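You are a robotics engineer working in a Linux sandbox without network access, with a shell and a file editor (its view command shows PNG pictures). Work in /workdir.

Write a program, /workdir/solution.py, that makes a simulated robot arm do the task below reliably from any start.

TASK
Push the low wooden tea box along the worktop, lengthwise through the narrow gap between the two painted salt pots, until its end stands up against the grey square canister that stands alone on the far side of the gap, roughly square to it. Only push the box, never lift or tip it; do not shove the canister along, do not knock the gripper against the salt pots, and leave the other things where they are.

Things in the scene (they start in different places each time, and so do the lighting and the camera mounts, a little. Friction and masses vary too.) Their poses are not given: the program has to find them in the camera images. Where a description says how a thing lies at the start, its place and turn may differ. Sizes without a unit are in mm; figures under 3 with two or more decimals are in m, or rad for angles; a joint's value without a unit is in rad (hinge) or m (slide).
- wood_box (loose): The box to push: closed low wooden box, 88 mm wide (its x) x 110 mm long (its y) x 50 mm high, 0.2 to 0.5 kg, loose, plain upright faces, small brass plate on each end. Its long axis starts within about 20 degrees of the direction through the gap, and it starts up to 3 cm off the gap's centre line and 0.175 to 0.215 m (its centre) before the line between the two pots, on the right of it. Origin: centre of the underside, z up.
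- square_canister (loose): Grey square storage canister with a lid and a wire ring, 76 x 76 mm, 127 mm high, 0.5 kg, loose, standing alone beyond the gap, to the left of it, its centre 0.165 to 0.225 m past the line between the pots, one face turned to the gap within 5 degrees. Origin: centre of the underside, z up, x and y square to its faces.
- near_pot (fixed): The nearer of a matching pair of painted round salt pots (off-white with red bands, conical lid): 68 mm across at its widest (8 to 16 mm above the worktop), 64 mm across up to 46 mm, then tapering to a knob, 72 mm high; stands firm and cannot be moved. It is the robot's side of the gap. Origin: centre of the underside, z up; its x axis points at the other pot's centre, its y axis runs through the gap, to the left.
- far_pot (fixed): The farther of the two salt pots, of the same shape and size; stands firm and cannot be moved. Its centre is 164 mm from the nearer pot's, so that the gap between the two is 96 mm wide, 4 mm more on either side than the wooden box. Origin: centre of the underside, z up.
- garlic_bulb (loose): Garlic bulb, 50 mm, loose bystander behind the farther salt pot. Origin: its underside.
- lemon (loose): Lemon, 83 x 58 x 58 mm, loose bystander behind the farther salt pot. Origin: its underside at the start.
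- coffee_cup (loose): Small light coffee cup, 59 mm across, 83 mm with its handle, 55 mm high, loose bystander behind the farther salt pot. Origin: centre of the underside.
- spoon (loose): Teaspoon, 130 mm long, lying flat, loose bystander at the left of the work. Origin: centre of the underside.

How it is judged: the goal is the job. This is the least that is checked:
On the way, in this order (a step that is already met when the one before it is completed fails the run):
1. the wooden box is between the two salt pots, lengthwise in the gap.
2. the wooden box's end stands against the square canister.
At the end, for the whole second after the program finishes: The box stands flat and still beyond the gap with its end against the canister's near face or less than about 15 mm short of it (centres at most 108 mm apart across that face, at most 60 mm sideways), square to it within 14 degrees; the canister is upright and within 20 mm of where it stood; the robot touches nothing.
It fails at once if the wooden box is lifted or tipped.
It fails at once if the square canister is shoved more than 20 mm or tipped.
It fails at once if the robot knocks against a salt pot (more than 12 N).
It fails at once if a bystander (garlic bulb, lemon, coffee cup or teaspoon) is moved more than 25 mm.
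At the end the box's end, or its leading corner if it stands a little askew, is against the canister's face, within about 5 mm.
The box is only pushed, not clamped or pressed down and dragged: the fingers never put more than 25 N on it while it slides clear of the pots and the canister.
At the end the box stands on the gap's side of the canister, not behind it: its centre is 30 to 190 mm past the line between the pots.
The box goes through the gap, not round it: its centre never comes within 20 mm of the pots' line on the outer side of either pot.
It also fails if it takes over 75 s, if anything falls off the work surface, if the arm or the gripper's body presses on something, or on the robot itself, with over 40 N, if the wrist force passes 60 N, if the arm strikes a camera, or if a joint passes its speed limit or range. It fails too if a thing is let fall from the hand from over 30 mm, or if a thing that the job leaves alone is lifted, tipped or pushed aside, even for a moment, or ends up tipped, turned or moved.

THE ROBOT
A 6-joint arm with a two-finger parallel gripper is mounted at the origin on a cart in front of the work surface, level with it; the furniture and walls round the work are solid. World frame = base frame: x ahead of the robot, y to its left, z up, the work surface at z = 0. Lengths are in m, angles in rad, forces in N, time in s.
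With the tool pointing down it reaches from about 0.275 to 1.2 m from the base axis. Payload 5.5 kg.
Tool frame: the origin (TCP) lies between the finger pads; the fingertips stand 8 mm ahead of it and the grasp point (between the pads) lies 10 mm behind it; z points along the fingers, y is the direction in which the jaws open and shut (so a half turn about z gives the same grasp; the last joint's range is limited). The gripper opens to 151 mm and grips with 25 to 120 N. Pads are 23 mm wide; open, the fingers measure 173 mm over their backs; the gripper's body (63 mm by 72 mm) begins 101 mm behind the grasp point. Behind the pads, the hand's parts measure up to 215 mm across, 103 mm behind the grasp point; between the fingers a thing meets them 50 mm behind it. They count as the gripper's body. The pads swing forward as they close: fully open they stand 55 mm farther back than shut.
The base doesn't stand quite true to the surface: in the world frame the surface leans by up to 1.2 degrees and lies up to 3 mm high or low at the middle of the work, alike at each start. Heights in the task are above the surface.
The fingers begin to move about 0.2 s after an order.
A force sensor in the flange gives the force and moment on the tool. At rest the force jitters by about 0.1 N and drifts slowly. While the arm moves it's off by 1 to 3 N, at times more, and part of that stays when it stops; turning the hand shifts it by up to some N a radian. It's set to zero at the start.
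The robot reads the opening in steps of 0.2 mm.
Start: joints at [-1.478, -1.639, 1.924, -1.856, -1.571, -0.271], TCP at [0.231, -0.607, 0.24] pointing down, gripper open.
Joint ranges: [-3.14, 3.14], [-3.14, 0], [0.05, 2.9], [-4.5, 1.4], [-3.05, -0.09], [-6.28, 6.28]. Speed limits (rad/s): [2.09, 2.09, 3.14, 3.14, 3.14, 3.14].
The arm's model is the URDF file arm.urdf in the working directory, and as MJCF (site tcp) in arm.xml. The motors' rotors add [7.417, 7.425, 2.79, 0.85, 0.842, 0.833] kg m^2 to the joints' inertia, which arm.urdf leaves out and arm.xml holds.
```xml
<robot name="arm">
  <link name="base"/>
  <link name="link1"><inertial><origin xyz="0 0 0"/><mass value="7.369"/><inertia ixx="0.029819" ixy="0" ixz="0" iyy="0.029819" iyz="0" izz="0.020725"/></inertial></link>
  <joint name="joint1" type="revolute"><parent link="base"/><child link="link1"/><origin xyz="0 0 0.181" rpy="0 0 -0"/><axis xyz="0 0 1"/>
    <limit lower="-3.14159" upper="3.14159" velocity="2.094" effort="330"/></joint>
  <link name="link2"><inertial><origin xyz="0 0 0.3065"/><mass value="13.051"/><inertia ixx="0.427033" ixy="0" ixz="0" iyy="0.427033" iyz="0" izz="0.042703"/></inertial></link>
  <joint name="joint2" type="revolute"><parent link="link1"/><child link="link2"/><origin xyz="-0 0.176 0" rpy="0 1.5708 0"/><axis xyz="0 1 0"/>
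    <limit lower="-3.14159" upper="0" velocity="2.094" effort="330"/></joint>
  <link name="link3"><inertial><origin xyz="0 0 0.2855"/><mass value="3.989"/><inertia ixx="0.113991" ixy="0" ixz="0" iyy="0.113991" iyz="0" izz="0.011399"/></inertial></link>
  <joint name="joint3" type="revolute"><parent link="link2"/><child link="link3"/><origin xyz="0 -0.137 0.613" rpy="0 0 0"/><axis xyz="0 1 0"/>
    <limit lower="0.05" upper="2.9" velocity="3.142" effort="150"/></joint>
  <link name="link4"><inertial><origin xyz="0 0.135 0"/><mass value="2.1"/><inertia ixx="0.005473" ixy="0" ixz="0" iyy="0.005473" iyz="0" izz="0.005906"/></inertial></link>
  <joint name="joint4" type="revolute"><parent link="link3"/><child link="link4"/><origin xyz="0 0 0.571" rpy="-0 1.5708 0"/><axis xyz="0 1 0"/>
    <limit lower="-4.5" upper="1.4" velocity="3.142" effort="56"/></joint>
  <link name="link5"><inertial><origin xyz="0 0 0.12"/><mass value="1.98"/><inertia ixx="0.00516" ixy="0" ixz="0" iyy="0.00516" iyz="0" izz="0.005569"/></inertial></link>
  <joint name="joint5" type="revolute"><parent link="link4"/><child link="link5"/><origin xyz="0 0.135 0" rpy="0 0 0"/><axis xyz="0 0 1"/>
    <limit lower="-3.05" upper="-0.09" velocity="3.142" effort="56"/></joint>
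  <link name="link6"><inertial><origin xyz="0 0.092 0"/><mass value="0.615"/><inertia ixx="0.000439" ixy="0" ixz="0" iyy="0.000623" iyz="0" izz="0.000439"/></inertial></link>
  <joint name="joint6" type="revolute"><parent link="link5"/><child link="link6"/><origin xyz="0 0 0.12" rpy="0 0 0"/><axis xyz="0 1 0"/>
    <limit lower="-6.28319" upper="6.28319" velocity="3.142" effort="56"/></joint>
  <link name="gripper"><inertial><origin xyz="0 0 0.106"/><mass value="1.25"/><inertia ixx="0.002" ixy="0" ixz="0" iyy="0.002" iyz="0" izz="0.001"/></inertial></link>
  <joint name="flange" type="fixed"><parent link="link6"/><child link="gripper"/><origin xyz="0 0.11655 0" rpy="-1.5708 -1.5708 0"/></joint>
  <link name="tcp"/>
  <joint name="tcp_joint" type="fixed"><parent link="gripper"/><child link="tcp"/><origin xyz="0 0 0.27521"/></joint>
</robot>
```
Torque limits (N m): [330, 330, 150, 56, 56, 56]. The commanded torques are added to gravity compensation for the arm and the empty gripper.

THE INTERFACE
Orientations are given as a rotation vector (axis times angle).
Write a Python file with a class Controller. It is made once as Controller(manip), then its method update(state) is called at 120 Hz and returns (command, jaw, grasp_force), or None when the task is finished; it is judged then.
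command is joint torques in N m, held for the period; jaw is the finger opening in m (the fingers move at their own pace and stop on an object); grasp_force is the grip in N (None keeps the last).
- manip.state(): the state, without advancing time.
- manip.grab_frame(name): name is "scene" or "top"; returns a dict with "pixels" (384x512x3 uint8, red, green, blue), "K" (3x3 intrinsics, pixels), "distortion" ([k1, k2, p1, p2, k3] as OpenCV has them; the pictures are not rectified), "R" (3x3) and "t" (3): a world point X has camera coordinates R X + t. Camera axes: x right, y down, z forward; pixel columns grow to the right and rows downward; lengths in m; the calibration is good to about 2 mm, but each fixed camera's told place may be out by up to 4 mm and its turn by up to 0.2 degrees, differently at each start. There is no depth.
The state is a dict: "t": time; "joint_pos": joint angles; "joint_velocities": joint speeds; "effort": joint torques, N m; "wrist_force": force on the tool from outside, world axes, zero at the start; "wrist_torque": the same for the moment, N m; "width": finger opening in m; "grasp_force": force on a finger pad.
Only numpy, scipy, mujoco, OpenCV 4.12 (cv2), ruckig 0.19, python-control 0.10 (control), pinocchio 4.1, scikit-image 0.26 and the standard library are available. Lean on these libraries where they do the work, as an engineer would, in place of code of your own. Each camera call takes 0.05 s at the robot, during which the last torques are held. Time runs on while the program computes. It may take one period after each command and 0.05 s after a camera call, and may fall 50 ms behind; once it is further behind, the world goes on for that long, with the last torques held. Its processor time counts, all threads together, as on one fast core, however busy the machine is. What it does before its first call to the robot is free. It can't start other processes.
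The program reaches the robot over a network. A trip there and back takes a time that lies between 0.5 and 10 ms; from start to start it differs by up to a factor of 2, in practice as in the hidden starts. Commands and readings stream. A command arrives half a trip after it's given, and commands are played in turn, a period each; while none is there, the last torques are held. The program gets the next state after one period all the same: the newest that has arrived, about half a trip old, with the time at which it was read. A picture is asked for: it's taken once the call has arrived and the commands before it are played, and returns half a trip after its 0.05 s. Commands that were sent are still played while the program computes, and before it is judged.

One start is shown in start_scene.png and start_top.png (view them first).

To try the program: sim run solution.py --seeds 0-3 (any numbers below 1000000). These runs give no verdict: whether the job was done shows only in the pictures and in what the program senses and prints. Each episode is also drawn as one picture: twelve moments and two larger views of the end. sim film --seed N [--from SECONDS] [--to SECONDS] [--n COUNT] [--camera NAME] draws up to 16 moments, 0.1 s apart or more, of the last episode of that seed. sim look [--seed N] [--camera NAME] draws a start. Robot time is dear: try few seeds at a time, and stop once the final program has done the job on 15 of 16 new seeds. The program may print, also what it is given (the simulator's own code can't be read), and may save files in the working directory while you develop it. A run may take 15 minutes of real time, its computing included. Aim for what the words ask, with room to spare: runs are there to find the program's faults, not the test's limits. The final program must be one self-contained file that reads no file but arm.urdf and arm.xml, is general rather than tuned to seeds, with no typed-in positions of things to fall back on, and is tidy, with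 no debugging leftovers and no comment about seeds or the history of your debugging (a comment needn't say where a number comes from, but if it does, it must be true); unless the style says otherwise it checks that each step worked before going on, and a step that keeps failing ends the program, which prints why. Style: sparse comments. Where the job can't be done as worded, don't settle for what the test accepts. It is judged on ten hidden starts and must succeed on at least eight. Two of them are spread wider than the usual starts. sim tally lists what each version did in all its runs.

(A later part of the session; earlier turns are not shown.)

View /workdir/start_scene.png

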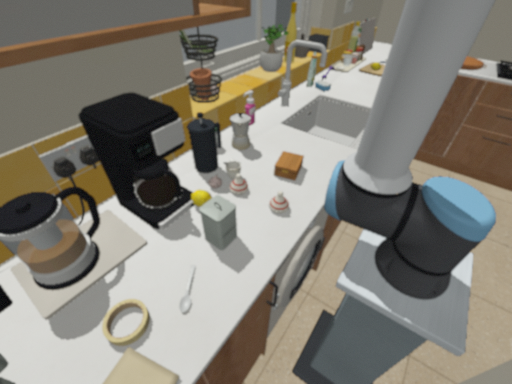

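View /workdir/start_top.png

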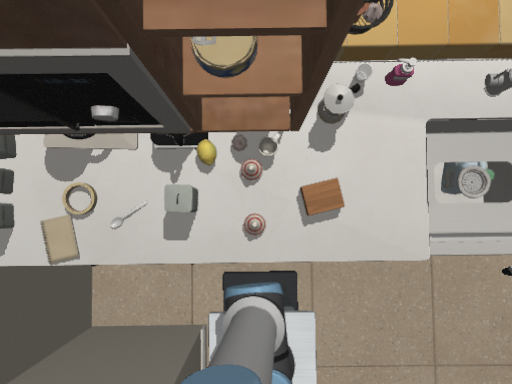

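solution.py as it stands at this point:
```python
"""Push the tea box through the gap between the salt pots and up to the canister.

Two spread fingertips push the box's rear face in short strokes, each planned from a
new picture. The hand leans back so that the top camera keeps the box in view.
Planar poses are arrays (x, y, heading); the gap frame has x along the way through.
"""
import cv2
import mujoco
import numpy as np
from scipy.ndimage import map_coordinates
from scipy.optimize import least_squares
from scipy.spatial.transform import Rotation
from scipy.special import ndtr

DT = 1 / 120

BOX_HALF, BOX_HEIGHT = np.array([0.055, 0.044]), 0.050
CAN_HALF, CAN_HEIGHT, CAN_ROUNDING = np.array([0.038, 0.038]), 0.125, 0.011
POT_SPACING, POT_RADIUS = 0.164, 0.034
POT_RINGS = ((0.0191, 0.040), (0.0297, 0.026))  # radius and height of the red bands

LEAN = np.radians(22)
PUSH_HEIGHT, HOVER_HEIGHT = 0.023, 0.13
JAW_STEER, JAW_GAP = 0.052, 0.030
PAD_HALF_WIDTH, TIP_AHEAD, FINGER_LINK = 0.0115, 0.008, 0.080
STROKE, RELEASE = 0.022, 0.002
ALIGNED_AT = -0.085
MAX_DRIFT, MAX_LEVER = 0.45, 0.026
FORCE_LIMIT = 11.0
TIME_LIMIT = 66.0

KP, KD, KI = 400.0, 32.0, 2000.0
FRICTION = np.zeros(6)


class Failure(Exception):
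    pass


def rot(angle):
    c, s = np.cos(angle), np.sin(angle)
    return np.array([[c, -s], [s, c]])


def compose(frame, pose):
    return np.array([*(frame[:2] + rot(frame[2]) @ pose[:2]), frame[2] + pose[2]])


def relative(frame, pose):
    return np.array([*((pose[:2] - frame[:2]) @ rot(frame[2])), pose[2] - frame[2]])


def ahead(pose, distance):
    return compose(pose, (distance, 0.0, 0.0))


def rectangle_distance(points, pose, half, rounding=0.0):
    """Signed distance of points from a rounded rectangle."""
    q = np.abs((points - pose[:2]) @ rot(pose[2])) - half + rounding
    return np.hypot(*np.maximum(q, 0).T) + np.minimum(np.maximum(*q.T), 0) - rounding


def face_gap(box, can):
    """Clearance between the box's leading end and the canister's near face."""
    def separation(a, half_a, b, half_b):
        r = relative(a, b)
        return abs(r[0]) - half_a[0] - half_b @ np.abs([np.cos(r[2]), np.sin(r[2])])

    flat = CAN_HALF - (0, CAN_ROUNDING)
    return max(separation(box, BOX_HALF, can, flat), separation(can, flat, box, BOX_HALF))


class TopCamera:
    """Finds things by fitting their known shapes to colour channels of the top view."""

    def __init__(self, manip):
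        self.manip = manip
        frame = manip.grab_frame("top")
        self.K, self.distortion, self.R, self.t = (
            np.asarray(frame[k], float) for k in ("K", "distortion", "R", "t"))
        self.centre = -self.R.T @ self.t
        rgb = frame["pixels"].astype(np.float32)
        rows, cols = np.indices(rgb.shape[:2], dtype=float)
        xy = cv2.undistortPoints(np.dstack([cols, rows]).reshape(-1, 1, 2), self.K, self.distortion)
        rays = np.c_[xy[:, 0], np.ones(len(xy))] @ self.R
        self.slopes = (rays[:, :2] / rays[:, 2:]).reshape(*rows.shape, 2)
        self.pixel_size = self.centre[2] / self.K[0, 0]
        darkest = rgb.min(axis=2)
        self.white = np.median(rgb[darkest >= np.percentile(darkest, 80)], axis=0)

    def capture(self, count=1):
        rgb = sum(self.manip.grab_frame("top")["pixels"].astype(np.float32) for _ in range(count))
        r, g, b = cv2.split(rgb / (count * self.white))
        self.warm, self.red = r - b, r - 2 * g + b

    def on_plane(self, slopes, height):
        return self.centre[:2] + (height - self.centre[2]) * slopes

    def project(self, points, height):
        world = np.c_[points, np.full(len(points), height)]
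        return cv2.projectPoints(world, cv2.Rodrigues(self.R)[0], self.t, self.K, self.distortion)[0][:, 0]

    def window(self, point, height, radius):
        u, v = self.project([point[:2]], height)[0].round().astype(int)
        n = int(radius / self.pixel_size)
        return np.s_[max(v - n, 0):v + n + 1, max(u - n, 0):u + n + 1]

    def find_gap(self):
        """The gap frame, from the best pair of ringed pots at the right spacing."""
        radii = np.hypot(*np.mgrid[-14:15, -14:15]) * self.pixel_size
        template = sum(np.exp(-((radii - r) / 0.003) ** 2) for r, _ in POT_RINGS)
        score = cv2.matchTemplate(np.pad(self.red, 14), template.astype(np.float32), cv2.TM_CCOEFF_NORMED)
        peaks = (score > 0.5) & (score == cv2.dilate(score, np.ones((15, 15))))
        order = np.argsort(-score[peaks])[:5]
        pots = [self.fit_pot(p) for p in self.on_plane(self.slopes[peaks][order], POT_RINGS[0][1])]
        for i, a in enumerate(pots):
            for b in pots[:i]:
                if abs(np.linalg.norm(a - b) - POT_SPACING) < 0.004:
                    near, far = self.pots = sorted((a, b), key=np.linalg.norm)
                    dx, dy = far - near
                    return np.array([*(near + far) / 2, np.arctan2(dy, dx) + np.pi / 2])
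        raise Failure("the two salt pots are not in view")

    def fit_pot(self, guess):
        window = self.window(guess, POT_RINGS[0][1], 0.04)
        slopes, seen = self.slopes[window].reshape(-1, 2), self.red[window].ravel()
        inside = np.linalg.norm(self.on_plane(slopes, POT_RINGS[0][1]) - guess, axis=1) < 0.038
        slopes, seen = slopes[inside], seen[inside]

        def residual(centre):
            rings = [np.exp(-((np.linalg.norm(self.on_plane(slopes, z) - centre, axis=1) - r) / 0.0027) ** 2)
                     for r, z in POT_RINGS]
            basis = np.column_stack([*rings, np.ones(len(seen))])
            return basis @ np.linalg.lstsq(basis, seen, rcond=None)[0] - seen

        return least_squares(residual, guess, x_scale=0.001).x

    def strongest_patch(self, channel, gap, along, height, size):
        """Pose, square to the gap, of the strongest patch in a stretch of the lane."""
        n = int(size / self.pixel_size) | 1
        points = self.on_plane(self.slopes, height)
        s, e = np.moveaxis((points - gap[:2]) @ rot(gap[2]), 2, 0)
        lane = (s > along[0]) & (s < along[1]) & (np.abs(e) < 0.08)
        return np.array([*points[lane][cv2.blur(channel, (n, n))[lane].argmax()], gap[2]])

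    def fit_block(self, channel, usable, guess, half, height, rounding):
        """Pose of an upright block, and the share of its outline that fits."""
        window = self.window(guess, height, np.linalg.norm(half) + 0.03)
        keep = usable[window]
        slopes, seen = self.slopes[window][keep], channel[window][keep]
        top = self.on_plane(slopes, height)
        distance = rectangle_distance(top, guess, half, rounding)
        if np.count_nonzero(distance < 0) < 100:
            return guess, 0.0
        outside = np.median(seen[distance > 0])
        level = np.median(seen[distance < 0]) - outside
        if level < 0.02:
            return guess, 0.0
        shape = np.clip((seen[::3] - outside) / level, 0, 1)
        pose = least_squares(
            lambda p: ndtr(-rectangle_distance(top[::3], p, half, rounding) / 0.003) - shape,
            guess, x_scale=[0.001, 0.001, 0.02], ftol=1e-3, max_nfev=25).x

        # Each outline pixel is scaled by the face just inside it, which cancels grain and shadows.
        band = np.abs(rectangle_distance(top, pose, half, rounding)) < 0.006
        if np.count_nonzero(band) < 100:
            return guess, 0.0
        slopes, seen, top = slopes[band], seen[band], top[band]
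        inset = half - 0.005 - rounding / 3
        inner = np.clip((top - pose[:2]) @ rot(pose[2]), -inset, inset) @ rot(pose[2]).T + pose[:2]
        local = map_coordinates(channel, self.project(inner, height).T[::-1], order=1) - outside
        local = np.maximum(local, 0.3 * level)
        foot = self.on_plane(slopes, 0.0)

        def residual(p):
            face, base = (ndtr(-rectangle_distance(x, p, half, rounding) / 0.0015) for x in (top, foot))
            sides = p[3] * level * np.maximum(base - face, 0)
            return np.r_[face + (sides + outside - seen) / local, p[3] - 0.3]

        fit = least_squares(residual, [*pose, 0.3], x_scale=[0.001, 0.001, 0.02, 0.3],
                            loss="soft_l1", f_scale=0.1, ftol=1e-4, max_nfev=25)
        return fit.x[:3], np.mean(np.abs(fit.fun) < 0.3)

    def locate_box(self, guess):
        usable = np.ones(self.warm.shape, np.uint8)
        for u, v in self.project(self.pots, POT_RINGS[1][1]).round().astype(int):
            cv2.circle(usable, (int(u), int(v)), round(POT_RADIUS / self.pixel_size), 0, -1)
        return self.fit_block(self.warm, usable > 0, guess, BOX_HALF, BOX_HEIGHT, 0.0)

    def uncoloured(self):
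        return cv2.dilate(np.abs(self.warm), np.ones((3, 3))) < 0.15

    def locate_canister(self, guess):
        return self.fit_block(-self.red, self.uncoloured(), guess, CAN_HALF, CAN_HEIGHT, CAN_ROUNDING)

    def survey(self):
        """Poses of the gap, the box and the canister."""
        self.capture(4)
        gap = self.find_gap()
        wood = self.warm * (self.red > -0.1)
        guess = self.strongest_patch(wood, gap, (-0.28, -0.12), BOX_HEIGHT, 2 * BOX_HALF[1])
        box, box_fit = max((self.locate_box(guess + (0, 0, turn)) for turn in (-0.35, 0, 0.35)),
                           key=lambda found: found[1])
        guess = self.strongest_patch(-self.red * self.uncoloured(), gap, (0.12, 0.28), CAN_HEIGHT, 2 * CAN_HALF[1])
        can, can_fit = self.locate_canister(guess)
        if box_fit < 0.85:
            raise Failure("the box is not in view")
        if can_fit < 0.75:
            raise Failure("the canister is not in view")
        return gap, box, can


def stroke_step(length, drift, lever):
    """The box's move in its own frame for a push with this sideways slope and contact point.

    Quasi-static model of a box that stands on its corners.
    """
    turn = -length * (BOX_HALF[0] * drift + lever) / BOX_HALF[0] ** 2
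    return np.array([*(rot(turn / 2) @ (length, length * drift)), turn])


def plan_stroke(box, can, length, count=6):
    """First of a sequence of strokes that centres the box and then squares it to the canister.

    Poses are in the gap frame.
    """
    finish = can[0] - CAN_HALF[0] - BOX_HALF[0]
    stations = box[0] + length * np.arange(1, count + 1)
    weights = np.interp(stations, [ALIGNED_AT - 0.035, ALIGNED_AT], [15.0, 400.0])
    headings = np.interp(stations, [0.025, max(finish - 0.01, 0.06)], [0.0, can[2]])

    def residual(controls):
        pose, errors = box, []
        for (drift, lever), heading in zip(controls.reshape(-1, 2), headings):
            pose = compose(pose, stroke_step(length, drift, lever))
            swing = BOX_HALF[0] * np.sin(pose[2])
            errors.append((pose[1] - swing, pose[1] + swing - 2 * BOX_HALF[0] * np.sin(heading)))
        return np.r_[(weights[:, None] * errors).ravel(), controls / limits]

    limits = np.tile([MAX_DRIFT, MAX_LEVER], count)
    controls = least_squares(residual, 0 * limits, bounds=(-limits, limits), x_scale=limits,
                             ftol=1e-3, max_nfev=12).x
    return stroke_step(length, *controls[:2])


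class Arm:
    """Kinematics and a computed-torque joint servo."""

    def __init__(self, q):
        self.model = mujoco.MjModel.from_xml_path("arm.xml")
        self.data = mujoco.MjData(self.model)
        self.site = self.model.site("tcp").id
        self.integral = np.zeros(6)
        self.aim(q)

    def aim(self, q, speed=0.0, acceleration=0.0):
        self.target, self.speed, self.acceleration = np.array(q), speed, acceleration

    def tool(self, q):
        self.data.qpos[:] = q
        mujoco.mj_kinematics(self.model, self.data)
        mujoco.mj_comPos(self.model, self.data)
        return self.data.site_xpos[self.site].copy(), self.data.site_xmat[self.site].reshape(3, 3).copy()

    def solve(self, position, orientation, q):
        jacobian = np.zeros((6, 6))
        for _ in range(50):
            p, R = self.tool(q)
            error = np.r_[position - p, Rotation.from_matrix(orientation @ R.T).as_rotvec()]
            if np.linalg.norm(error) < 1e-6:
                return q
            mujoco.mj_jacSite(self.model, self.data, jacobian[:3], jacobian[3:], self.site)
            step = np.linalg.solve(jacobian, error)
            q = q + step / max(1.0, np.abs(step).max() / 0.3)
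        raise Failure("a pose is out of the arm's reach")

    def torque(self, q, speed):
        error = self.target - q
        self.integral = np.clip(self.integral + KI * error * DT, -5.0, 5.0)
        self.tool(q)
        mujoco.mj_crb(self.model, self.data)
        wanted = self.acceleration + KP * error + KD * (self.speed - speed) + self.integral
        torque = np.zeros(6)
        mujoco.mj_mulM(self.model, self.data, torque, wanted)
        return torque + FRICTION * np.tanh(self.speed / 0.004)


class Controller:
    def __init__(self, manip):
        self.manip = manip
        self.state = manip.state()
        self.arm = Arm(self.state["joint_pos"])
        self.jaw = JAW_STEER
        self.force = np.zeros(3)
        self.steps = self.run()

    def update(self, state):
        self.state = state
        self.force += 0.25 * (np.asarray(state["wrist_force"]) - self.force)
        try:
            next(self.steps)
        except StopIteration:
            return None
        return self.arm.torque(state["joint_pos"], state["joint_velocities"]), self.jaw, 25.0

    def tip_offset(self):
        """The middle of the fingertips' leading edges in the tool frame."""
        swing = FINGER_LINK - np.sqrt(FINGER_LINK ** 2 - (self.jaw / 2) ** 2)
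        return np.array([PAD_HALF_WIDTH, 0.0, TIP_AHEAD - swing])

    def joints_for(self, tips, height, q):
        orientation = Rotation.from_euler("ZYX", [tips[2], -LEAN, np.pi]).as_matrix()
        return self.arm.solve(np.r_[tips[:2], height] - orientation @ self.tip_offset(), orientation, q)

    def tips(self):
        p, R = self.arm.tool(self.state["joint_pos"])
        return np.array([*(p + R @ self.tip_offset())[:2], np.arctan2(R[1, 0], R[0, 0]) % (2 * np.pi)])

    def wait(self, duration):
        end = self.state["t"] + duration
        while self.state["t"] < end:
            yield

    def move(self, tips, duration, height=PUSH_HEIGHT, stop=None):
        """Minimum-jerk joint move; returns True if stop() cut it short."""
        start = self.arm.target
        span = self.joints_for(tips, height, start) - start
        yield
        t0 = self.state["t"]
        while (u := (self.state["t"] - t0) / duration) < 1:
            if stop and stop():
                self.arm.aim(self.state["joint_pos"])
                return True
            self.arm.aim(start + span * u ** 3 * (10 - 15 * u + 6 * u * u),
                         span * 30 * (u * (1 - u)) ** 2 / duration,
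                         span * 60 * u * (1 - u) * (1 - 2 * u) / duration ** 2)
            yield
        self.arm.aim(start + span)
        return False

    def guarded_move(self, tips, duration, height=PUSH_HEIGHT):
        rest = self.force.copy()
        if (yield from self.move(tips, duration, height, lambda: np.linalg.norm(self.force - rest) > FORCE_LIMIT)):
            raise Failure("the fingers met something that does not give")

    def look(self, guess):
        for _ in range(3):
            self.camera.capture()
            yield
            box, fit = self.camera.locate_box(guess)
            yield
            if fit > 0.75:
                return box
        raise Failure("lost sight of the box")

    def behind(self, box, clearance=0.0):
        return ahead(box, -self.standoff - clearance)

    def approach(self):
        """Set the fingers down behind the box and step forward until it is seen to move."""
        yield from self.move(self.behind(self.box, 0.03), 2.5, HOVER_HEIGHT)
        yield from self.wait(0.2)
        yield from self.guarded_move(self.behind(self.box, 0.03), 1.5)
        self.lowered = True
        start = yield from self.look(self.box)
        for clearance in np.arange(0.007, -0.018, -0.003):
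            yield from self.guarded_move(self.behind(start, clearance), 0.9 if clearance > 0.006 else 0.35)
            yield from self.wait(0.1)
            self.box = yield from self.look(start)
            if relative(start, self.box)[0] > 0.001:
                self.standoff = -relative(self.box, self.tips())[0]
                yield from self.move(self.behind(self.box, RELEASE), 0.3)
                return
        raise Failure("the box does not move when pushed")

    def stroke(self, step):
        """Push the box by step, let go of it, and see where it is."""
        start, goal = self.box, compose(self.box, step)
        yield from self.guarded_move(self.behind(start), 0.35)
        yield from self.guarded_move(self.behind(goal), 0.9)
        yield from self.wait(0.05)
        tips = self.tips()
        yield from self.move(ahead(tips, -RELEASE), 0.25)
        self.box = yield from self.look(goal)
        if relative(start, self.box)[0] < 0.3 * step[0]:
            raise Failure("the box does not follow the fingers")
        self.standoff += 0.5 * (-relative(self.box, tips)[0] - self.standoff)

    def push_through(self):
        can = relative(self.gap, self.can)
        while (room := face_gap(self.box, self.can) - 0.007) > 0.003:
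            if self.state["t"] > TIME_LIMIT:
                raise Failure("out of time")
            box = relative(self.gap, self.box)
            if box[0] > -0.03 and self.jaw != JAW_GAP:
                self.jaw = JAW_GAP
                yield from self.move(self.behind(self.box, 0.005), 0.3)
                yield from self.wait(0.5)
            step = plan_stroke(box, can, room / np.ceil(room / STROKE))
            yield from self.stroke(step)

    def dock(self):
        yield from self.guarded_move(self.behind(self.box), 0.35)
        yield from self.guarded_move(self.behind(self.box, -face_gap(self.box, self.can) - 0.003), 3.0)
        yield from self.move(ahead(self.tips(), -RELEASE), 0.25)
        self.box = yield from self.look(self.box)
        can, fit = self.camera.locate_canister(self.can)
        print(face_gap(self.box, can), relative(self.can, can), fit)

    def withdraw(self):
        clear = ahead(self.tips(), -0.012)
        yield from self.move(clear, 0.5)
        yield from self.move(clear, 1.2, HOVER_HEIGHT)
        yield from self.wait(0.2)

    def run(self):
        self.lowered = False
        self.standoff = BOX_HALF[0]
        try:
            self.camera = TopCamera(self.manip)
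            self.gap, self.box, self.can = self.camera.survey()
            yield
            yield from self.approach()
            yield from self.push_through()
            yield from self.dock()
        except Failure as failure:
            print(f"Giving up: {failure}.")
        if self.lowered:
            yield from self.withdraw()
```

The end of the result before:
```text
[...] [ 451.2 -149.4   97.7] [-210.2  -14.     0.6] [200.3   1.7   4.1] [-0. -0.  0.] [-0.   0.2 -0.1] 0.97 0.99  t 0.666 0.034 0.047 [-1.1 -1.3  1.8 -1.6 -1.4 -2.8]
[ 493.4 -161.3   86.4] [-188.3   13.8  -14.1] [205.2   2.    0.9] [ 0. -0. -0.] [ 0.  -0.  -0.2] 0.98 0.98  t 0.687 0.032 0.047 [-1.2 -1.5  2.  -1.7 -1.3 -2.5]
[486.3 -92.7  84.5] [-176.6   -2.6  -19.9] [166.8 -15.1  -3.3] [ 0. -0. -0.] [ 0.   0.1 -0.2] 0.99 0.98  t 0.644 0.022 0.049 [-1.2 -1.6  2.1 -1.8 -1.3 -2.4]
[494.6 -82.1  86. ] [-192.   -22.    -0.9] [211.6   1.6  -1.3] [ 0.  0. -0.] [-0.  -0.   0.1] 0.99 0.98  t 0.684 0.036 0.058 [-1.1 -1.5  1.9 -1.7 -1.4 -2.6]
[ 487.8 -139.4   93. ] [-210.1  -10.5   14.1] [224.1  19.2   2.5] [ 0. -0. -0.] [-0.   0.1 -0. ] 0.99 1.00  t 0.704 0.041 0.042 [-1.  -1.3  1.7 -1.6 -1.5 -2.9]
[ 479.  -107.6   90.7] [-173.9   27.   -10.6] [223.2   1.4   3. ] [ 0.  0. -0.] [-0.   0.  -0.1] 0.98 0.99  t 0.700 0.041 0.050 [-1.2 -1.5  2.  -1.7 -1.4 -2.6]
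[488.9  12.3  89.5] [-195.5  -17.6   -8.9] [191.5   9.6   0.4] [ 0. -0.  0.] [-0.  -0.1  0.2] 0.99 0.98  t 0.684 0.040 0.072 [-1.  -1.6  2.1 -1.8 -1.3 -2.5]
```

```bash
cd /workdir; cat > tail.py <<'E'

import pickle, time
np.set_printoptions(precision=1,suppress=True,linewidth=200)
_U=np.array([1e3,1e3,57.3])
_Base=Controller
class Controller(_Base):
    def __init__(s,m):
        super().__init__(m); s.log=[]; s.looks=[]
    def look(s,guess):
        b=yield from super().look(guess)
        s.looks.append((s.state['t'],b,s.camera.warm.astype('f2')))
        print('%.1f'%s.state['t'],relative(s.gap,b)*_U,'err',relative(guess,b)*_U,'so %.1f gap %.1f'%(s.standoff*1e3,face_gap(b,s.can)*1e3))
        return b
    def update(s,st):
        r=super().update(st)
        if r is None:
            print('gap',s.gap*_U,'can',relative(s.gap,s.can)*_U)
            fr=[s.manip.grab_frame(c) for c in('top','scene')]
            pickle.dump(dict(log=np.array(s.log),looks=s.looks,gap=s.gap,can=s.can,fr=fr),open('data/r_%d_%d.pkl'%(time.time_ns(),s.gap[0]*1e4),'wb'))
        else: s.log.append(np.r_[st['t'],st['joint_pos'],st['joint_velocities'],s.arm.target,s.arm.speed+np.zeros(6),r[0],st['wrist_force'],st['wrist_torque'],st['width'],s.arm.acceleration+np.zeros(6)])
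        return r
E
cat > plot.py <<'E'
import pickle,glob,sys,numpy as np,solution as S,cv2
f=sorted(glob.glob('data/r_*'))[int(sys.argv[1]) if len(sys.argv)>1 else -1];d=pickle.load(open(f,'rb'));L=d['log'];t=L[:,0]
a=S.Arm(L[0,1:7]);P=np.array([a.tool(q)[0] for q in L[:,1:7]]);T=np.array([a.tool(q)[0] for q in L[:,13:19]])
R=S.rot(d['gap'][2]);g=lambda X:np.c_[X[:,:2]@R,X[:,2]]
t0,t1=(float(sys.argv[2]),float(sys.argv[3])) if len(sys.argv)>2 else (0,t[-1]);k=(t>=t0)&(t<=t1)
def panel(Y,name):
    Y=Y[k];im=np.full((300,1600,3),255,'u1');lo,hi=Y.min(),Y.max();y=lambda v:290-(v-lo)/(hi-lo)*280
    st=10**np.floor(np.log10((hi-lo)/1.5))
    for v in np.arange(np.ceil(lo/st)*st,hi,st):cv2.line(im,(0,int(y(v))),(1600,int(y(v))),(220,)*3);cv2.putText(im,'%g'%round(v,5),(0,int(y(v))),0,.4,(0,0,0))
    for s in range(int(t0)+1,int(t1)+1):x=int((s-t0)/(t1-t0)*1600);cv2.line(im,(x,0),(x,300),(235,)*3);cv2.putText(im,str(s),(x,298),0,.35,(0,0,0))
    for c,col in zip(Y.T,[(0,0,255),(0,160,0),(255,0,0),(0,160,200),(200,0,200),(0,0,0)]):cv2.polylines(im,[np.c_[(t[k]-t0)/(t1-t0)*1600,y(c)].astype('i4')],False,col)
    cv2.putText(im,name,(60,15),0,.6,(0,0,0));return im
cv2.imwrite('pics/P.png',np.vstack([panel(g(P-T)*1e3,'err mm s,e,z'),panel(g(L[:,31:34]),'force'),panel(L[:,25:28],'tau123'),panel(L[:,28:31],'tau456'),panel(L[:,7:13],'qd')]))
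E
cat solution.py tail.py > dev.py; sim run dev.py --seeds 3; python3 plot.py; ls pics
```

```text
seed 3: ran (41.27 s)
  peaks (forces smoothed over 0.04 s; joint_speed as a share of its limit): {'wrist_N': 3.2, 'joint_speed': 0.6}
  printed:
    4.6 [-210.2  -14.     0.6] err [-0.  0. -0.] so 55.0 gap 316.1
    5.7 [-210.6  -14.1    0.7] err [-0.4 -0.   0.1] so 55.0 gap 316.6
    6.2 [-210.6  -14.1    0.7] err [-0.4 -0.   0.1] so 55.0 gap 316.6
    6.7 [-210.6  -14.     0.7] err [-0.5  0.   0.1] so 55.0 gap 316.6
    7.2 [-210.7  -14.     0.7] err [-0.5  0.   0.1] so 55.0 gap 316.6
    7.8 [-209.4  -14.     0.6] err [0.8 0.1 0. ] so 55.0 gap 315.3
    8.3 [-206.2  -13.9    0.7] err [3.9 0.1 0.1] so 55.0 gap 312.2
    10.3 [-184.2  -12.3    3.9] err [0.3 0.3 0.1] so 50.8 gap 291.5
    12.0 [-162.4   -9.3    5.1] err [0.1 0.2 0.1] so 50.9 gap 268.8
    13.6 [-140.6   -6.     4.6] err [ 0.1 -0.   0.2] so 51.0 gap 247.2
    15.2 [-118.9   -2.7    2.7] err [ 0.  -0.1  0.2] so 51.1 gap 225.5
    16.9 [-96.9  -0.1   0.4] err [ 0.2 -0.   0.3] so 51.2 gap 202.6
    18.6 [-75.1   0.2   0.3] err [0.1 0.2 0.3] so 51.3 gap 180.8
    20.2 [-53.2   0.2   0.3] err [0.2 0.2 0.3] so 51.4 gap 158.8
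    21.9 [-31.4   0.3   0.3] err [0.1 0.3 0.3] so 51.5 gap 137.1
    23.5 [-9.7  0.4  0.2] err [-0.   0.4  0.1] so 51.6 gap 115.3
    26.0 [12.   0.1  0.1] err [0.1 0.1 0. ] so 51.6 gap 93.5
    27.7 [33.7  0.6  0.5] err [-0.   0.1  0. ] so 51.7 gap 72.1
    29.3 [55.4  1.6  1.7] err [0. 0. 0.] so 51.7 gap 50.8
    30.9 [77.2  2.8  2.8] err [-0.   0.  -0.1] so 51.7 gap 29.3
    32.6 [87.8  3.2  3.5] err [-0.6 -0.1  0. ] so 51.7 gap 18.9
    34.2 [99.5  3.8  4.1] err [-0.2  0.1  0.1] so 51.5 gap 7.4
    37.9 [109.6   4.4   3.8] err [10.1 -0.1 -0.2] so 51.4 gap -2.7
    -0.0009530472508512064 [0. 0. 0.] 0.9863387978142076
    gap [ 451.2 -149.4   97.7] can [200.3   1.7   4. ]
seed 3 drawn, picture: /workdir/pics/film_9_3.png
1 run
C.png
F.png
K.png
P.png
S.png
T.png
film_9_3.png
look_1.png
look_2.png
look_3.png
```

View /workdir/pics/film_9_3.png

View /workdir/pics/P.png

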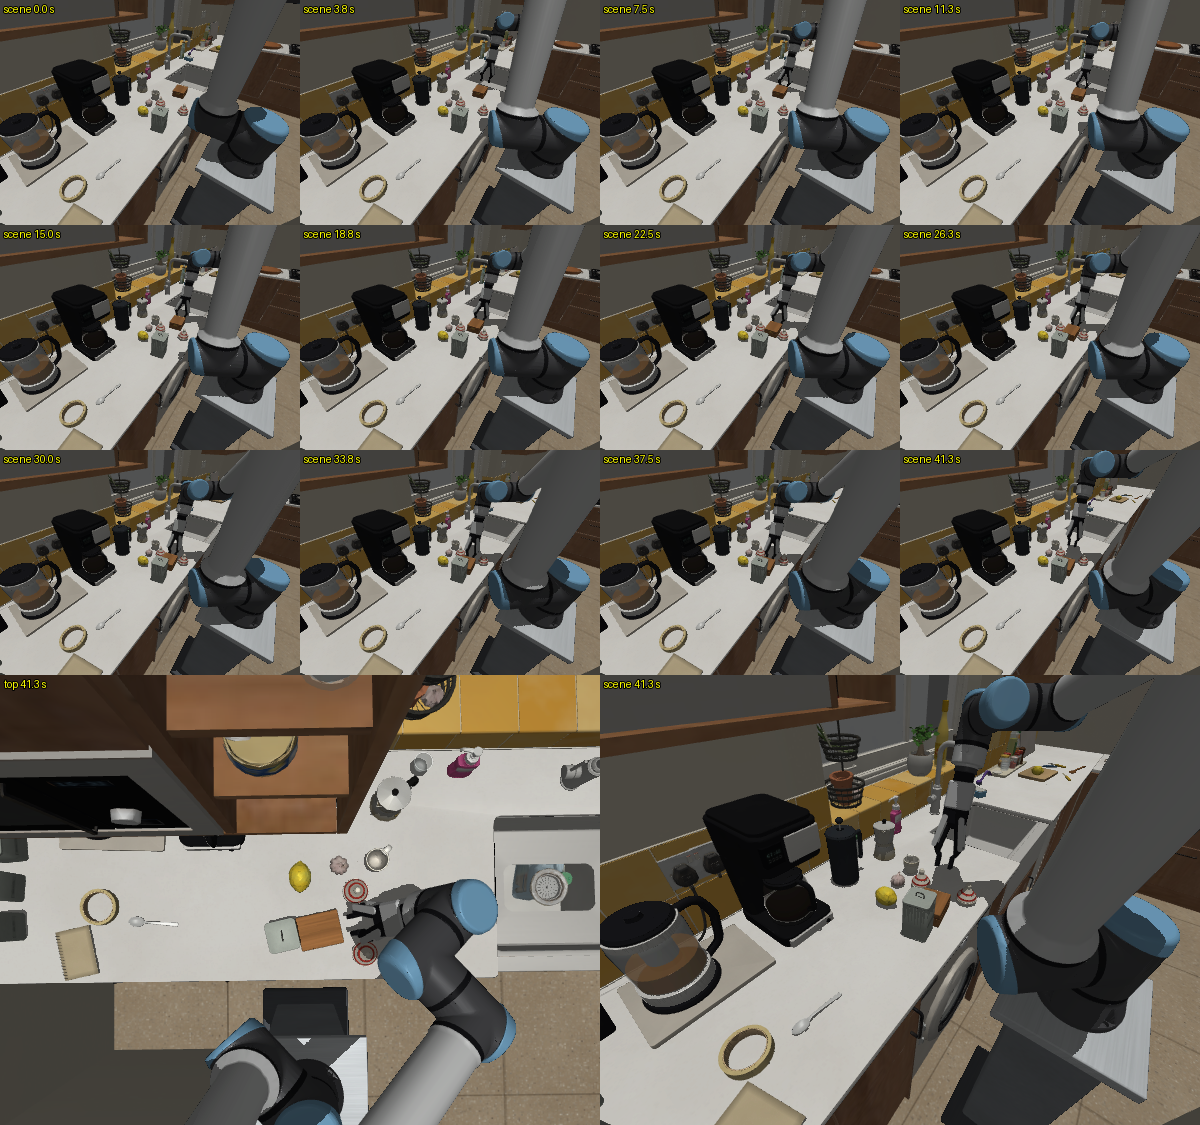

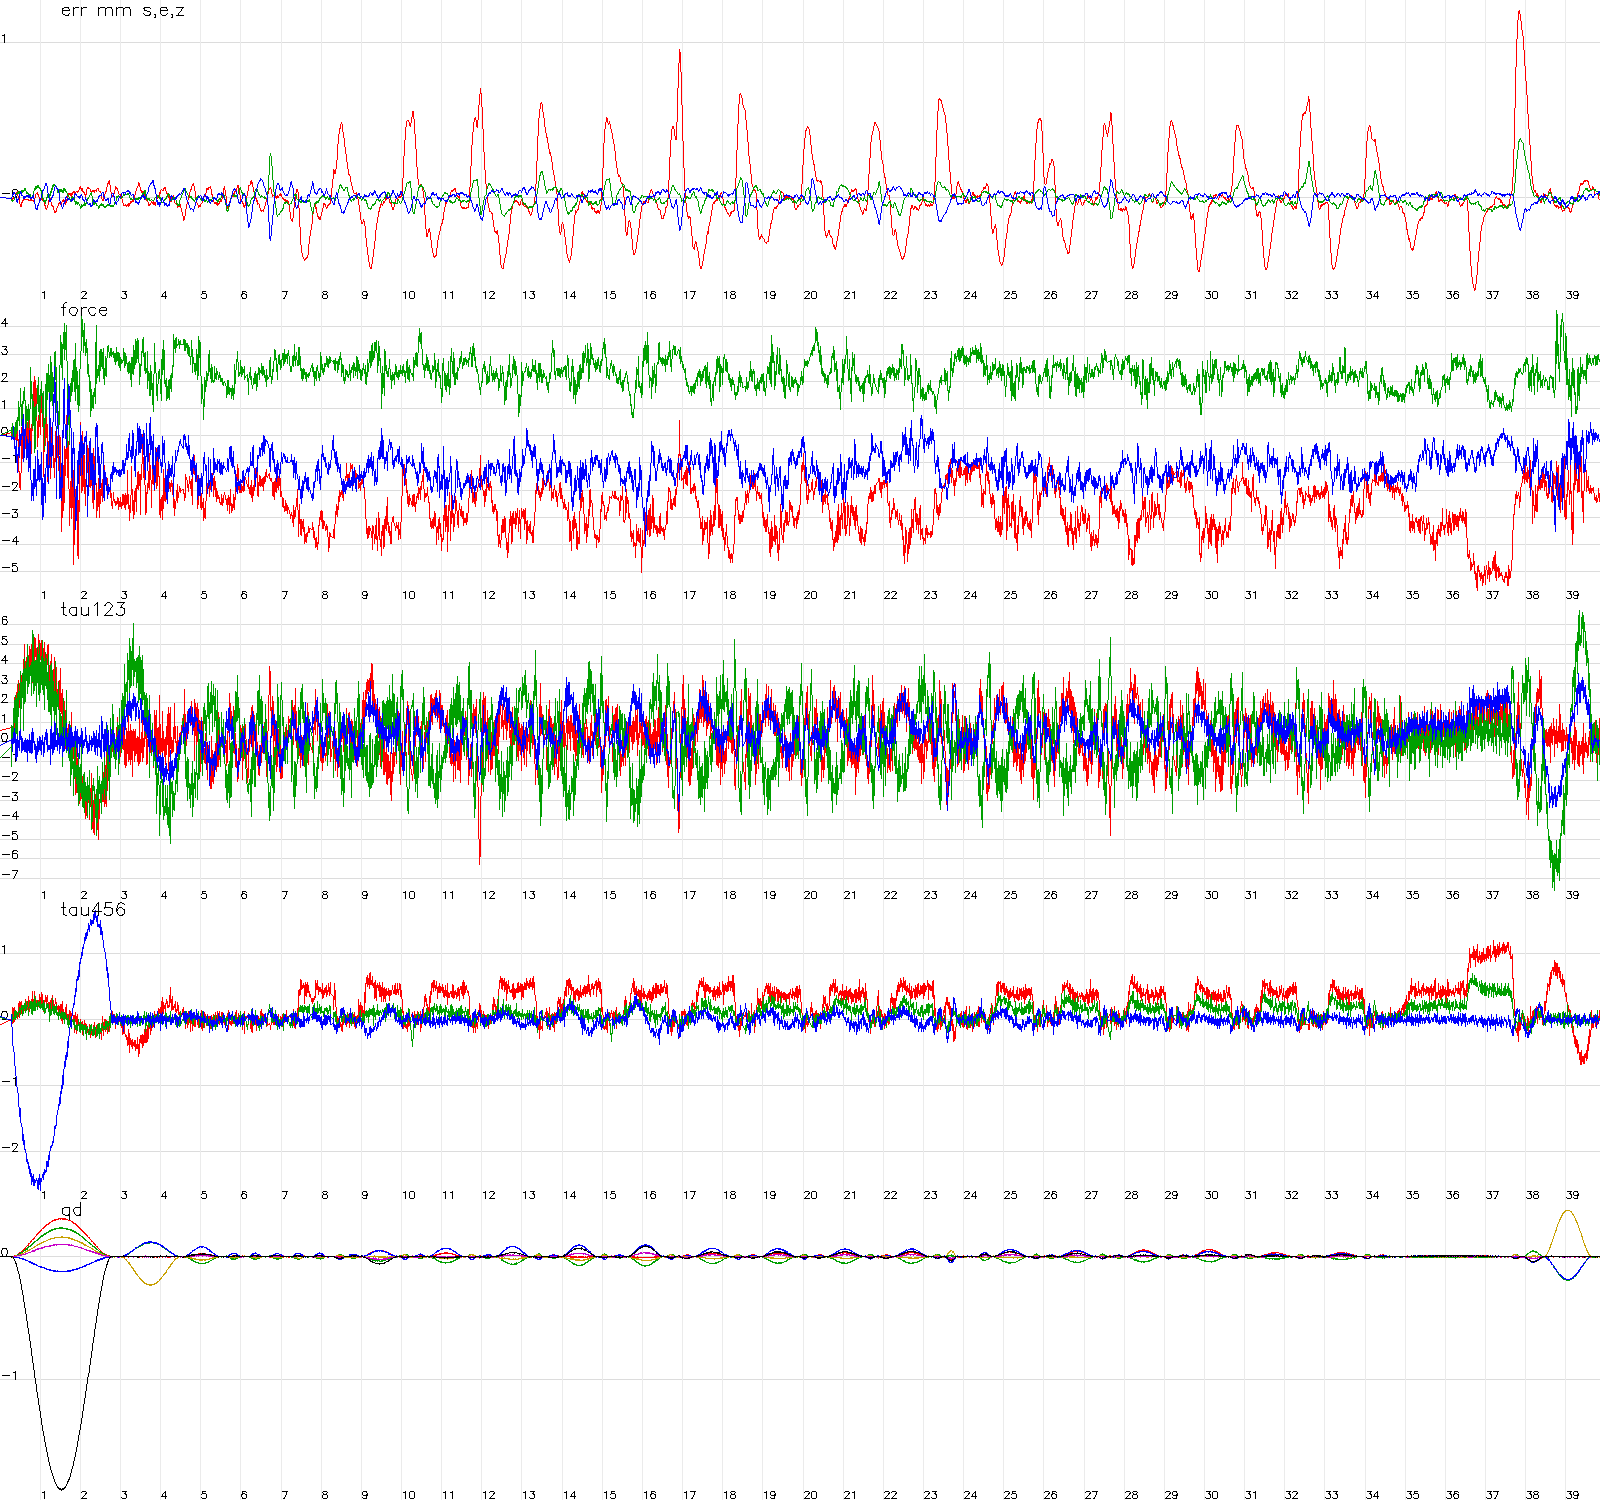

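```bash
cd /workdir; python3 - <<'E'
s=open('solution.py').read()
def rep(a,b):
    global s
    assert s.count(a)==1,a
    s=s.replace(a,b)
rep("FRICTION = np.zeros(6)\n","")
rep("torque + FRICTION * np.tanh(self.speed / 0.004)","torque")
rep("FORCE_LIMIT = 11.0\n","FORCE_LIMIT, TOUCH_FORCE = 9.0, 0.8\n")
rep("np.array([PAD_HALF_WIDTH, 0.0,","np.array([-PAD_HALF_WIDTH, 0.0,")
rep("[tips[2], -LEAN, np.pi]","[tips[2] + np.pi, LEAN, np.pi]")
rep("np.arctan2(R[1, 0], R[0, 0]) % (2 * np.pi)])","np.arctan2(-R[1, 0], -R[0, 0])])")
rep("""        self.force = np.zeros(3)
""","""        self.force = np.zeros(3)
        self.coasting = False
        self.lowered = False
        self.standoff = BOX_HALF[0]  # box centre to fingertips in contact; absorbs the camera's offset
""")
rep("""        self.lowered = False
        self.standoff = BOX_HALF[0]
        try""","        try")
rep("""        return self.arm.torque(state["joint_pos"], state["joint_velocities"]), self.jaw, 25.0
""","""        torque = np.zeros(6) if self.coasting else self.arm.torque(state["joint_pos"], state["joint_velocities"])
        return torque, self.jaw, 25.0
""")
rep('''    def move(self, tips,''','''    def at_rest(self, work, *args):
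        """Do slow work with zero torque held, so that the resting arm stays put."""
        self.coasting = True
        yield
        self.coasting = False
        result = work(*args)
        yield from self.wait(0.001)
        yield from self.wait(0.05)
        return result

    def move(self, tips,''')
rep("""            self.camera.capture()
            yield
            box, fit = self.camera.locate_box(guess)
            yield
""","""            yield from self.at_rest(self.camera.capture)
            box, fit = yield from self.at_rest(self.camera.locate_box, guess)
""")
rep("""        yield from self.guarded_move(self.behind(self.box, 0.03), 1.5)
        self.lowered = True
        start = yield from self.look(self.box)
""","""        start = yield from self.look(self.box)
        self.lowered = True
        yield from self.guarded_move(self.behind(start, 0.03), 1.5)
""")
rep("""        for clearance in np.arange(0.007, -0.018, -0.003):
            yield from self.guarded_move(self.behind(start, clearance), 0.9 if clearance > 0.006 else 0.35)
            yield from self.wait(0.1)
            self.box = yield from self.look(start)
            if relative(start, self.box)[0] > 0.001:
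                self.standoff = -relative(self.box, self.tips())[0]
                yield from self.move(self.behind(self.box, RELEASE), 0.3)
                return
""","""        yield from self.guarded_move(self.behind(start, 0.011), 0.8)
        for clearance in np.arange(0.007, -0.020, -0.0035):
            yield from self.guarded_move(self.behind(start, clearance), 0.3)
            tips = yield from self.release()
            self.box = yield from self.look(start)
            if relative(start, self.box)[0] > 0.0015:
                self.standoff = -relative(self.box, tips)[0]
                return
""")
rep('''    def approach(self):''','''    def release(self):
        """Back off the box; returns where the fingertips had got to."""
        yield from self.wait(0.05)
        tips = self.tips()
        yield from self.move(ahead(tips, -RELEASE), 0.25)
        yield from self.wait(0.15)
        return tips

    def approach(self):''')
rep("""        yield from self.wait(0.05)
        tips = self.tips()
        yield from self.move(ahead(tips, -RELEASE), 0.25)
        self.box = yield from self.look(goal)
""","""        tips = yield from self.release()
        self.box = yield from self.look(goal)
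""")
rep("""            step = plan_stroke(box, can, room / np.ceil(room / STROKE))
""","""            step = yield from self.at_rest(plan_stroke, box, can, room / np.ceil(room / STROKE))
            if pot_clearance(compose(box, step)) < -0.003:
                raise Failure("the box cannot be lined up with the gap")
""")
rep("- 0.007) > 0.003:","- 0.008) > 0.003:")
rep('''class TopCamera:''','''def pot_clearance(box):
    """Clearance between the box, given in the gap frame, and the pots."""
    pots = np.array([[0.0, -POT_SPACING / 2], [0.0, POT_SPACING / 2]])
    return rectangle_distance(pots, box, BOX_HALF).min() - POT_RADIUS


class TopCamera:''')
a=s.index("    def dock(self):");b=s.index("    def withdraw")
s=s[:a]+'''    def creep(self, distance):
        """Push slowly on until the force rises above that of the sliding box."""
        start = self.behind(self.box)
        yield from self.guarded_move(start, 0.35)
        backward = -rot(start[2])[:, 0]
        rest, sliding, recent = self.force.copy(), [], deque(maxlen=10)

        def touched():
            travelled = relative(start, self.tips())[0]
            recent.append(self.force[:2] @ backward)
            if 0.001 < travelled < distance - 0.002:
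                sliding.append(recent[-1])
            elif len(sliding) > 20 and np.mean(recent) > np.mean(sliding) + TOUCH_FORCE:
                return True
            return np.linalg.norm(self.force - rest) > FORCE_LIMIT

        yield from self.move(ahead(start, distance + 0.002), 1.0 + 250 * max(distance, 0), stop=touched)
        yield from self.release()

    def dock(self):
        """Close the last few millimetres and confirm the result in the picture."""
        distance = face_gap(self.box, self.can)
        for _ in range(3):
            yield from self.creep(distance)
            self.box = yield from self.look(ahead(self.box, distance))
            can, fit = yield from self.at_rest(self.camera.locate_canister, self.can)
            if fit < 0.75:
                raise Failure("lost sight of the canister")
            distance = face_gap(self.box, can)
            shift = np.linalg.norm(can[:2] - self.can[:2])
            _, sideways, skew = relative(can, self.box)
            if shift > 0.008:
                raise Failure("the canister has been moved")
            if abs(sideways) > 0.05 or abs(skew) > np.radians(10):
                raise Failure("the box is not square in front of the canister")
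            if distance < 0.0005:
                print(f"Done: gap {1e3 * distance:.1f} mm, {1e3 * sideways:.0f} mm sideways, "
                      f"{np.degrees(skew):.1f} degrees askew, canister moved {1e3 * shift:.1f} mm.")
                return
        raise Failure("the box does not reach the canister")

'''+s[b:]
rep('"""\nimport cv2','"""\nfrom collections import deque\n\nimport cv2')
rep("TIME_LIMIT = 66.0","TIME_LIMIT = 60.0")
open('solution.py','w').write(s)
E
cat > mock.py <<'E'
import numpy as np,mujoco,solution as S,sys,itertools,io,contextlib
from multiprocessing import Pool
def run(a):
    s0,e0,th,mu,muf,off=a
    gap=np.array([.48,-.08,1.6]);box=S.compose(gap,np.array([s0,e0,np.radians(th)]));can=S.compose(gap,np.array([.17,.015,.07]))
    x=open('arm.xml').read();fing=''.join(f'<body pos="0 0 .25"><joint type="slide" name="f{i}" axis="0 {k} 0" armature="1"/><geom name="f{i}" type="box" size=".0115 .0045 .03" pos="0 {k*.0045} 0" mass="1e-3" friction="{muf}" priority="2"/></body>' for i,k in enumerate((1,-1)))
    x=x.replace('<site name="tcp"',fing+'<site name="tcp"').replace('<worldbody>','<option timestep="0.0020833333" cone="elliptic" impratio="10" integrator="implicitfast"/><worldbody>').replace('<body name="link','<body gravcomp="1" name="link').replace('<body name="gripper"','<body gravcomp="1" name="gripper"')
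    o=f'<geom type="plane" size="2 2 1" friction="{mu}" priority="1"/>'
    for n,p,sz,m in(('box',box,'.055 .044 .025',.3),('can',can,'.038 .038 .063',.5)):o+=f'<body name="{n}" pos="{p[0]} {p[1]} {sz.split()[2]}" euler="0 0 {p[2]}"><freejoint/><geom type="box" size="{sz}" mass="{m}" friction=".5"/></body>'
    for k in(1,-1):p=S.compose(gap,(0,k*.082,0));o+=f'<geom type="cylinder" size=".034 .023" pos="{p[0]} {p[1]} .023" friction=".5"/>'
    m=mujoco.MjModel.from_xml_string(x.replace('</worldbody>',o+'</worldbody>'));d=mujoco.MjData(m);d.qpos[:6]=[-1.478,-1.639,1.924,-1.856,-1.571,-.271];mujoco.mj_forward(m,d)
    O=np.array([off,.004,0])
    def pose(n):b=d.body(n);return np.array([*b.xpos[:2],np.arctan2(b.xmat[3],b.xmat[0])])
    class Cam:
        def __init__(s,m):pass
        def survey(s):return gap+O,pose('box')+O,pose('can')+O
        def capture(s):pass
        def locate_box(s,g):return pose('box')+O+np.random.randn(3)*[3e-4,3e-4,.003],1
        def locate_canister(s,g):return pose('can')+O,1
    S.TopCamera=Cam
    class M:
        def state(s):
            mujoco.mj_rnePostConstraint(m,d)
            return dict(t=d.time,joint_pos=d.qpos[:6].copy(),joint_velocities=d.qvel[:6].copy(),wrist_force=d.cfrc_ext[8:10,3:].sum(0))
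    mp=M();c=S.Controller(mp);cl=1;F=0;buf=io.StringIO()
    with contextlib.redirect_stdout(buf):
      while (r:=c.update(st:=mp.state())) is not None:
        d.qfrc_applied[:6]=r[0]
        for _ in range(4):d.qpos[6:8]=r[1]/2;d.qvel[6:8]=0;mujoco.mj_step(m,d)
        cl=min(cl,S.pot_clearance(S.relative(gap,pose('box'))));F=max(F,np.linalg.norm(c.force))
    return '%s t %.0f clear %.1f F %.1f %s'%(a,d.time,cl*1e3,F,buf.getvalue().strip())
if __name__=='__main__':
    A=[(s,e,t,.45,muf,off) for s,e,t in[(-.175,.03,20),(-.175,.03,-20),(-.215,.03,20),(-.165,.04,27),(-.165,.04,-27),(-.155,.045,30)] for muf in(.5,1.) for off in(-.007,.007)]
    for r in Pool(4).map(run,A):print(r)
E
OMP_NUM_THREADS=1 python3 mock.py
```

```text
(-0.175, 0.03, 20, 0.45, 0.5, -0.007) t 17 clear 5.5 F 2.3 Giving up: the box cannot be lined up with the gap.
(-0.175, 0.03, 20, 0.45, 0.5, 0.007) t 17 clear 15.2 F 2.2 Giving up: the box cannot be lined up with the gap.
(-0.175, 0.03, 20, 0.45, 1.0, -0.007) t 17 clear 5.7 F 3.6 Giving up: the box cannot be lined up with the gap.
(-0.175, 0.03, 20, 0.45, 1.0, 0.007) t 17 clear 14.8 F 3.8 Giving up: the box cannot be lined up with the gap.
(-0.175, 0.03, -20, 0.45, 0.5, -0.007) t 39 clear 0.5 F 2.8 Done: gap 0.1 mm, -5 mm sideways, -0.1 degrees askew, canister moved 0.0 mm.
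(-0.175, 0.03, -20, 0.45, 0.5, 0.007) t 39 clear 1.0 F 2.7 Done: gap -0.1 mm, -5 mm sideways, 0.0 degrees askew, canister moved 0.1 mm.
(-0.175, 0.03, -20, 0.45, 1.0, -0.007) t 39 clear 2.2 F 4.1 Done: gap 0.1 mm, -5 mm sideways, -0.1 degrees askew, canister moved 0.1 mm.
(-0.175, 0.03, -20, 0.45, 1.0, 0.007) t 37 clear 2.4 F 4.3 Done: gap -0.0 mm, -6 mm sideways, -0.2 degrees askew, canister moved 0.1 mm.
(-0.215, 0.03, 20, 0.45, 0.5, -0.007) t 41 clear -0.0 F 4.7 Done: gap -0.2 mm, -6 mm sideways, -0.4 degrees askew, canister moved 0.1 mm.
(-0.215, 0.03, 20, 0.45, 0.5, 0.007) t 43 clear -0.1 F 7.9 Done: gap -0.1 mm, -5 mm sideways, 0.1 degrees askew, canister moved 0.1 mm.
(-0.215, 0.03, 20, 0.45, 1.0, -0.007) t 41 clear -0.0 F 4.0 Done: gap -0.2 mm, -5 mm sideways, -0.4 degrees askew, canister moved 0.1 mm.
(-0.215, 0.03, 20, 0.45, 1.0, 0.007) t 43 clear -0.1 F 7.5 Done: gap -0.1 mm, -5 mm sideways, 0.1 degrees askew, canister moved 0.1 mm.
(-0.165, 0.04, 27, 0.45, 0.5, -0.007) t 15 clear 15.3 F 2.1 Giving up: the box cannot be lined up with the gap.
(-0.165, 0.04, 27, 0.45, 0.5, 0.007) t 17 clear 3.5 F 2.2 Giving up: the box cannot be lined up with the gap.
(-0.165, 0.04, 27, 0.45, 1.0, -0.007) t 15 clear 15.6 F 3.6 Giving up: the box cannot be lined up with the gap.
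(-0.165, 0.04, 27, 0.45, 1.0, 0.007) t 17 clear 4.5 F 3.3 Giving up: the box cannot be lined up with the gap.
(-0.165, 0.04, -27, 0.45, 0.5, -0.007) t 39 clear -0.0 F 3.0 Done: gap 0.3 mm, -5 mm sideways, -0.2 degrees askew, canister moved 0.1 mm.
(-0.165, 0.04, -27, 0.45, 0.5, 0.007) t 39 clear -0.0 F 2.7 Done: gap 0.2 mm, -6 mm sideways, -0.2 degrees askew, canister moved 0.1 mm.
(-0.165, 0.04, -27, 0.45, 1.0, -0.007) t 39 clear -0.0 F 3.9 Done: gap 0.2 mm, -5 mm sideways, -0.3 degrees askew, canister moved 0.1 mm.
(-0.165, 0.04, -27, 0.45, 1.0, 0.007) t 39 clear 0.5 F 3.9 Done: gap -0.3 mm, -4 mm sideways, -0.2 degrees askew, canister moved 0.1 mm.
(-0.155, 0.045, 30, 0.45, 0.5, -0.007) t 15 clear 7.4 F 2.3 Giving up: the box cannot be lined up with the gap.
(-0.155, 0.045, 30, 0.45, 0.5, 0.007) t 15 clear 18.1 F 2.1 Giving up: the box cannot be lined up with the gap.
(-0.155, 0.045, 30, 0.45, 1.0, -0.007) t 15 clear 7.4 F 3.3 Giving up: the box cannot be lined up with the gap.
(-0.155, 0.045, 30, 0.45, 1.0, 0.007) t 15 clear 17.3 F 3.2 Giving up: the box cannot be lined up with the gap.
```

```bash
cd /workdir; cat > dbg.py <<'E'
import numpy as np,solution as S,mock
np.set_printoptions(precision=1,suppress=True);U=np.array([1e3,1e3,57.3])
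p=S.plan_stroke
def f(b,c,l):
    s=p(b,c,l)
    if b[0]<0:print(b*U,'step',s*U,'->',S.compose(b,s)*U,file=__import__('sys').stderr)
    return s
S.plan_stroke=f
print(mock.run((-.175,.03,20,.45,1.,.007)));print(mock.run((-.215,.03,20,.45,1.,-.007)))
E
OMP_NUM_THREADS=1 python3 dbg.py
```

```text
(-0.175, 0.03, 20, 0.45, 1.0, 0.007) t 17 clear 15.4 F 3.7 Giving up: the box cannot be lined up with the gap.
(-0.215, 0.03, 20, 0.45, 1.0, -0.007) t 41 clear 0.2 F 4.0 Done: gap -0.5 mm, -6 mm sideways, -0.2 degrees askew, canister moved 0.1 mm.
[-170.2   31.7   20. ] step [ 21.9   5.6 -19.9] -> [-151.5   44.5    0.1]
[-146.6   42.     5.2] step [21.  -6.7 -4.3] -> [-125.1   37.3    0.9]
[-125.6   39.9    1. ] step [21.4 -9.7 -0.5] -> [-104.1   30.6    0.5]
[-103.8   35.5    0.2] step [21.3 -9.7 -0.5] -> [-82.4  25.9  -0.3]
[-212.3   31.2   20.2] step [ 21.9   5.1 -19.3] -> [-193.5   43.5    0.9]
[-192.5   38.2    5.7] step [ 21.5  -0.7 -12.2] -> [-171.    39.6   -6.6]
[-174.7   37.5   -6. ] step [21.6 -6.1 -5.5] -> [-153.9   29.2  -11.5]
[-154.9   32.   -11.7] step [21.5 -9.6  0.5] -> [-135.8   18.3  -11.1]
[-135.8   23.2  -11.3] step [22.1 -8.6  5.8] -> [-115.8   10.4   -5.5]
[-114.9   15.8   -5.6] step [20.2 -8.2  4.3] -> [-95.6   5.7  -1.2]
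[-94.6  10.4  -1.4] step [20.2 -8.8  1.4] -> [-74.5   1.1   0. ]
[-74.4   6.5   0.1] step [20.2 -6.1  0. ] -> [-54.2   0.4   0.1]
[-54.2   3.4  -0. ] step [20.2 -3.1  0.1] -> [-34.    0.2   0.1]
[-34.    1.4   0. ] step [20.2 -1.3  0. ] -> [-13.8   0.1   0. ]
[-13.2   0.9   0.1] step [20.1 -0.9 -0. ] -> [6.9 0.1 0. ]
```

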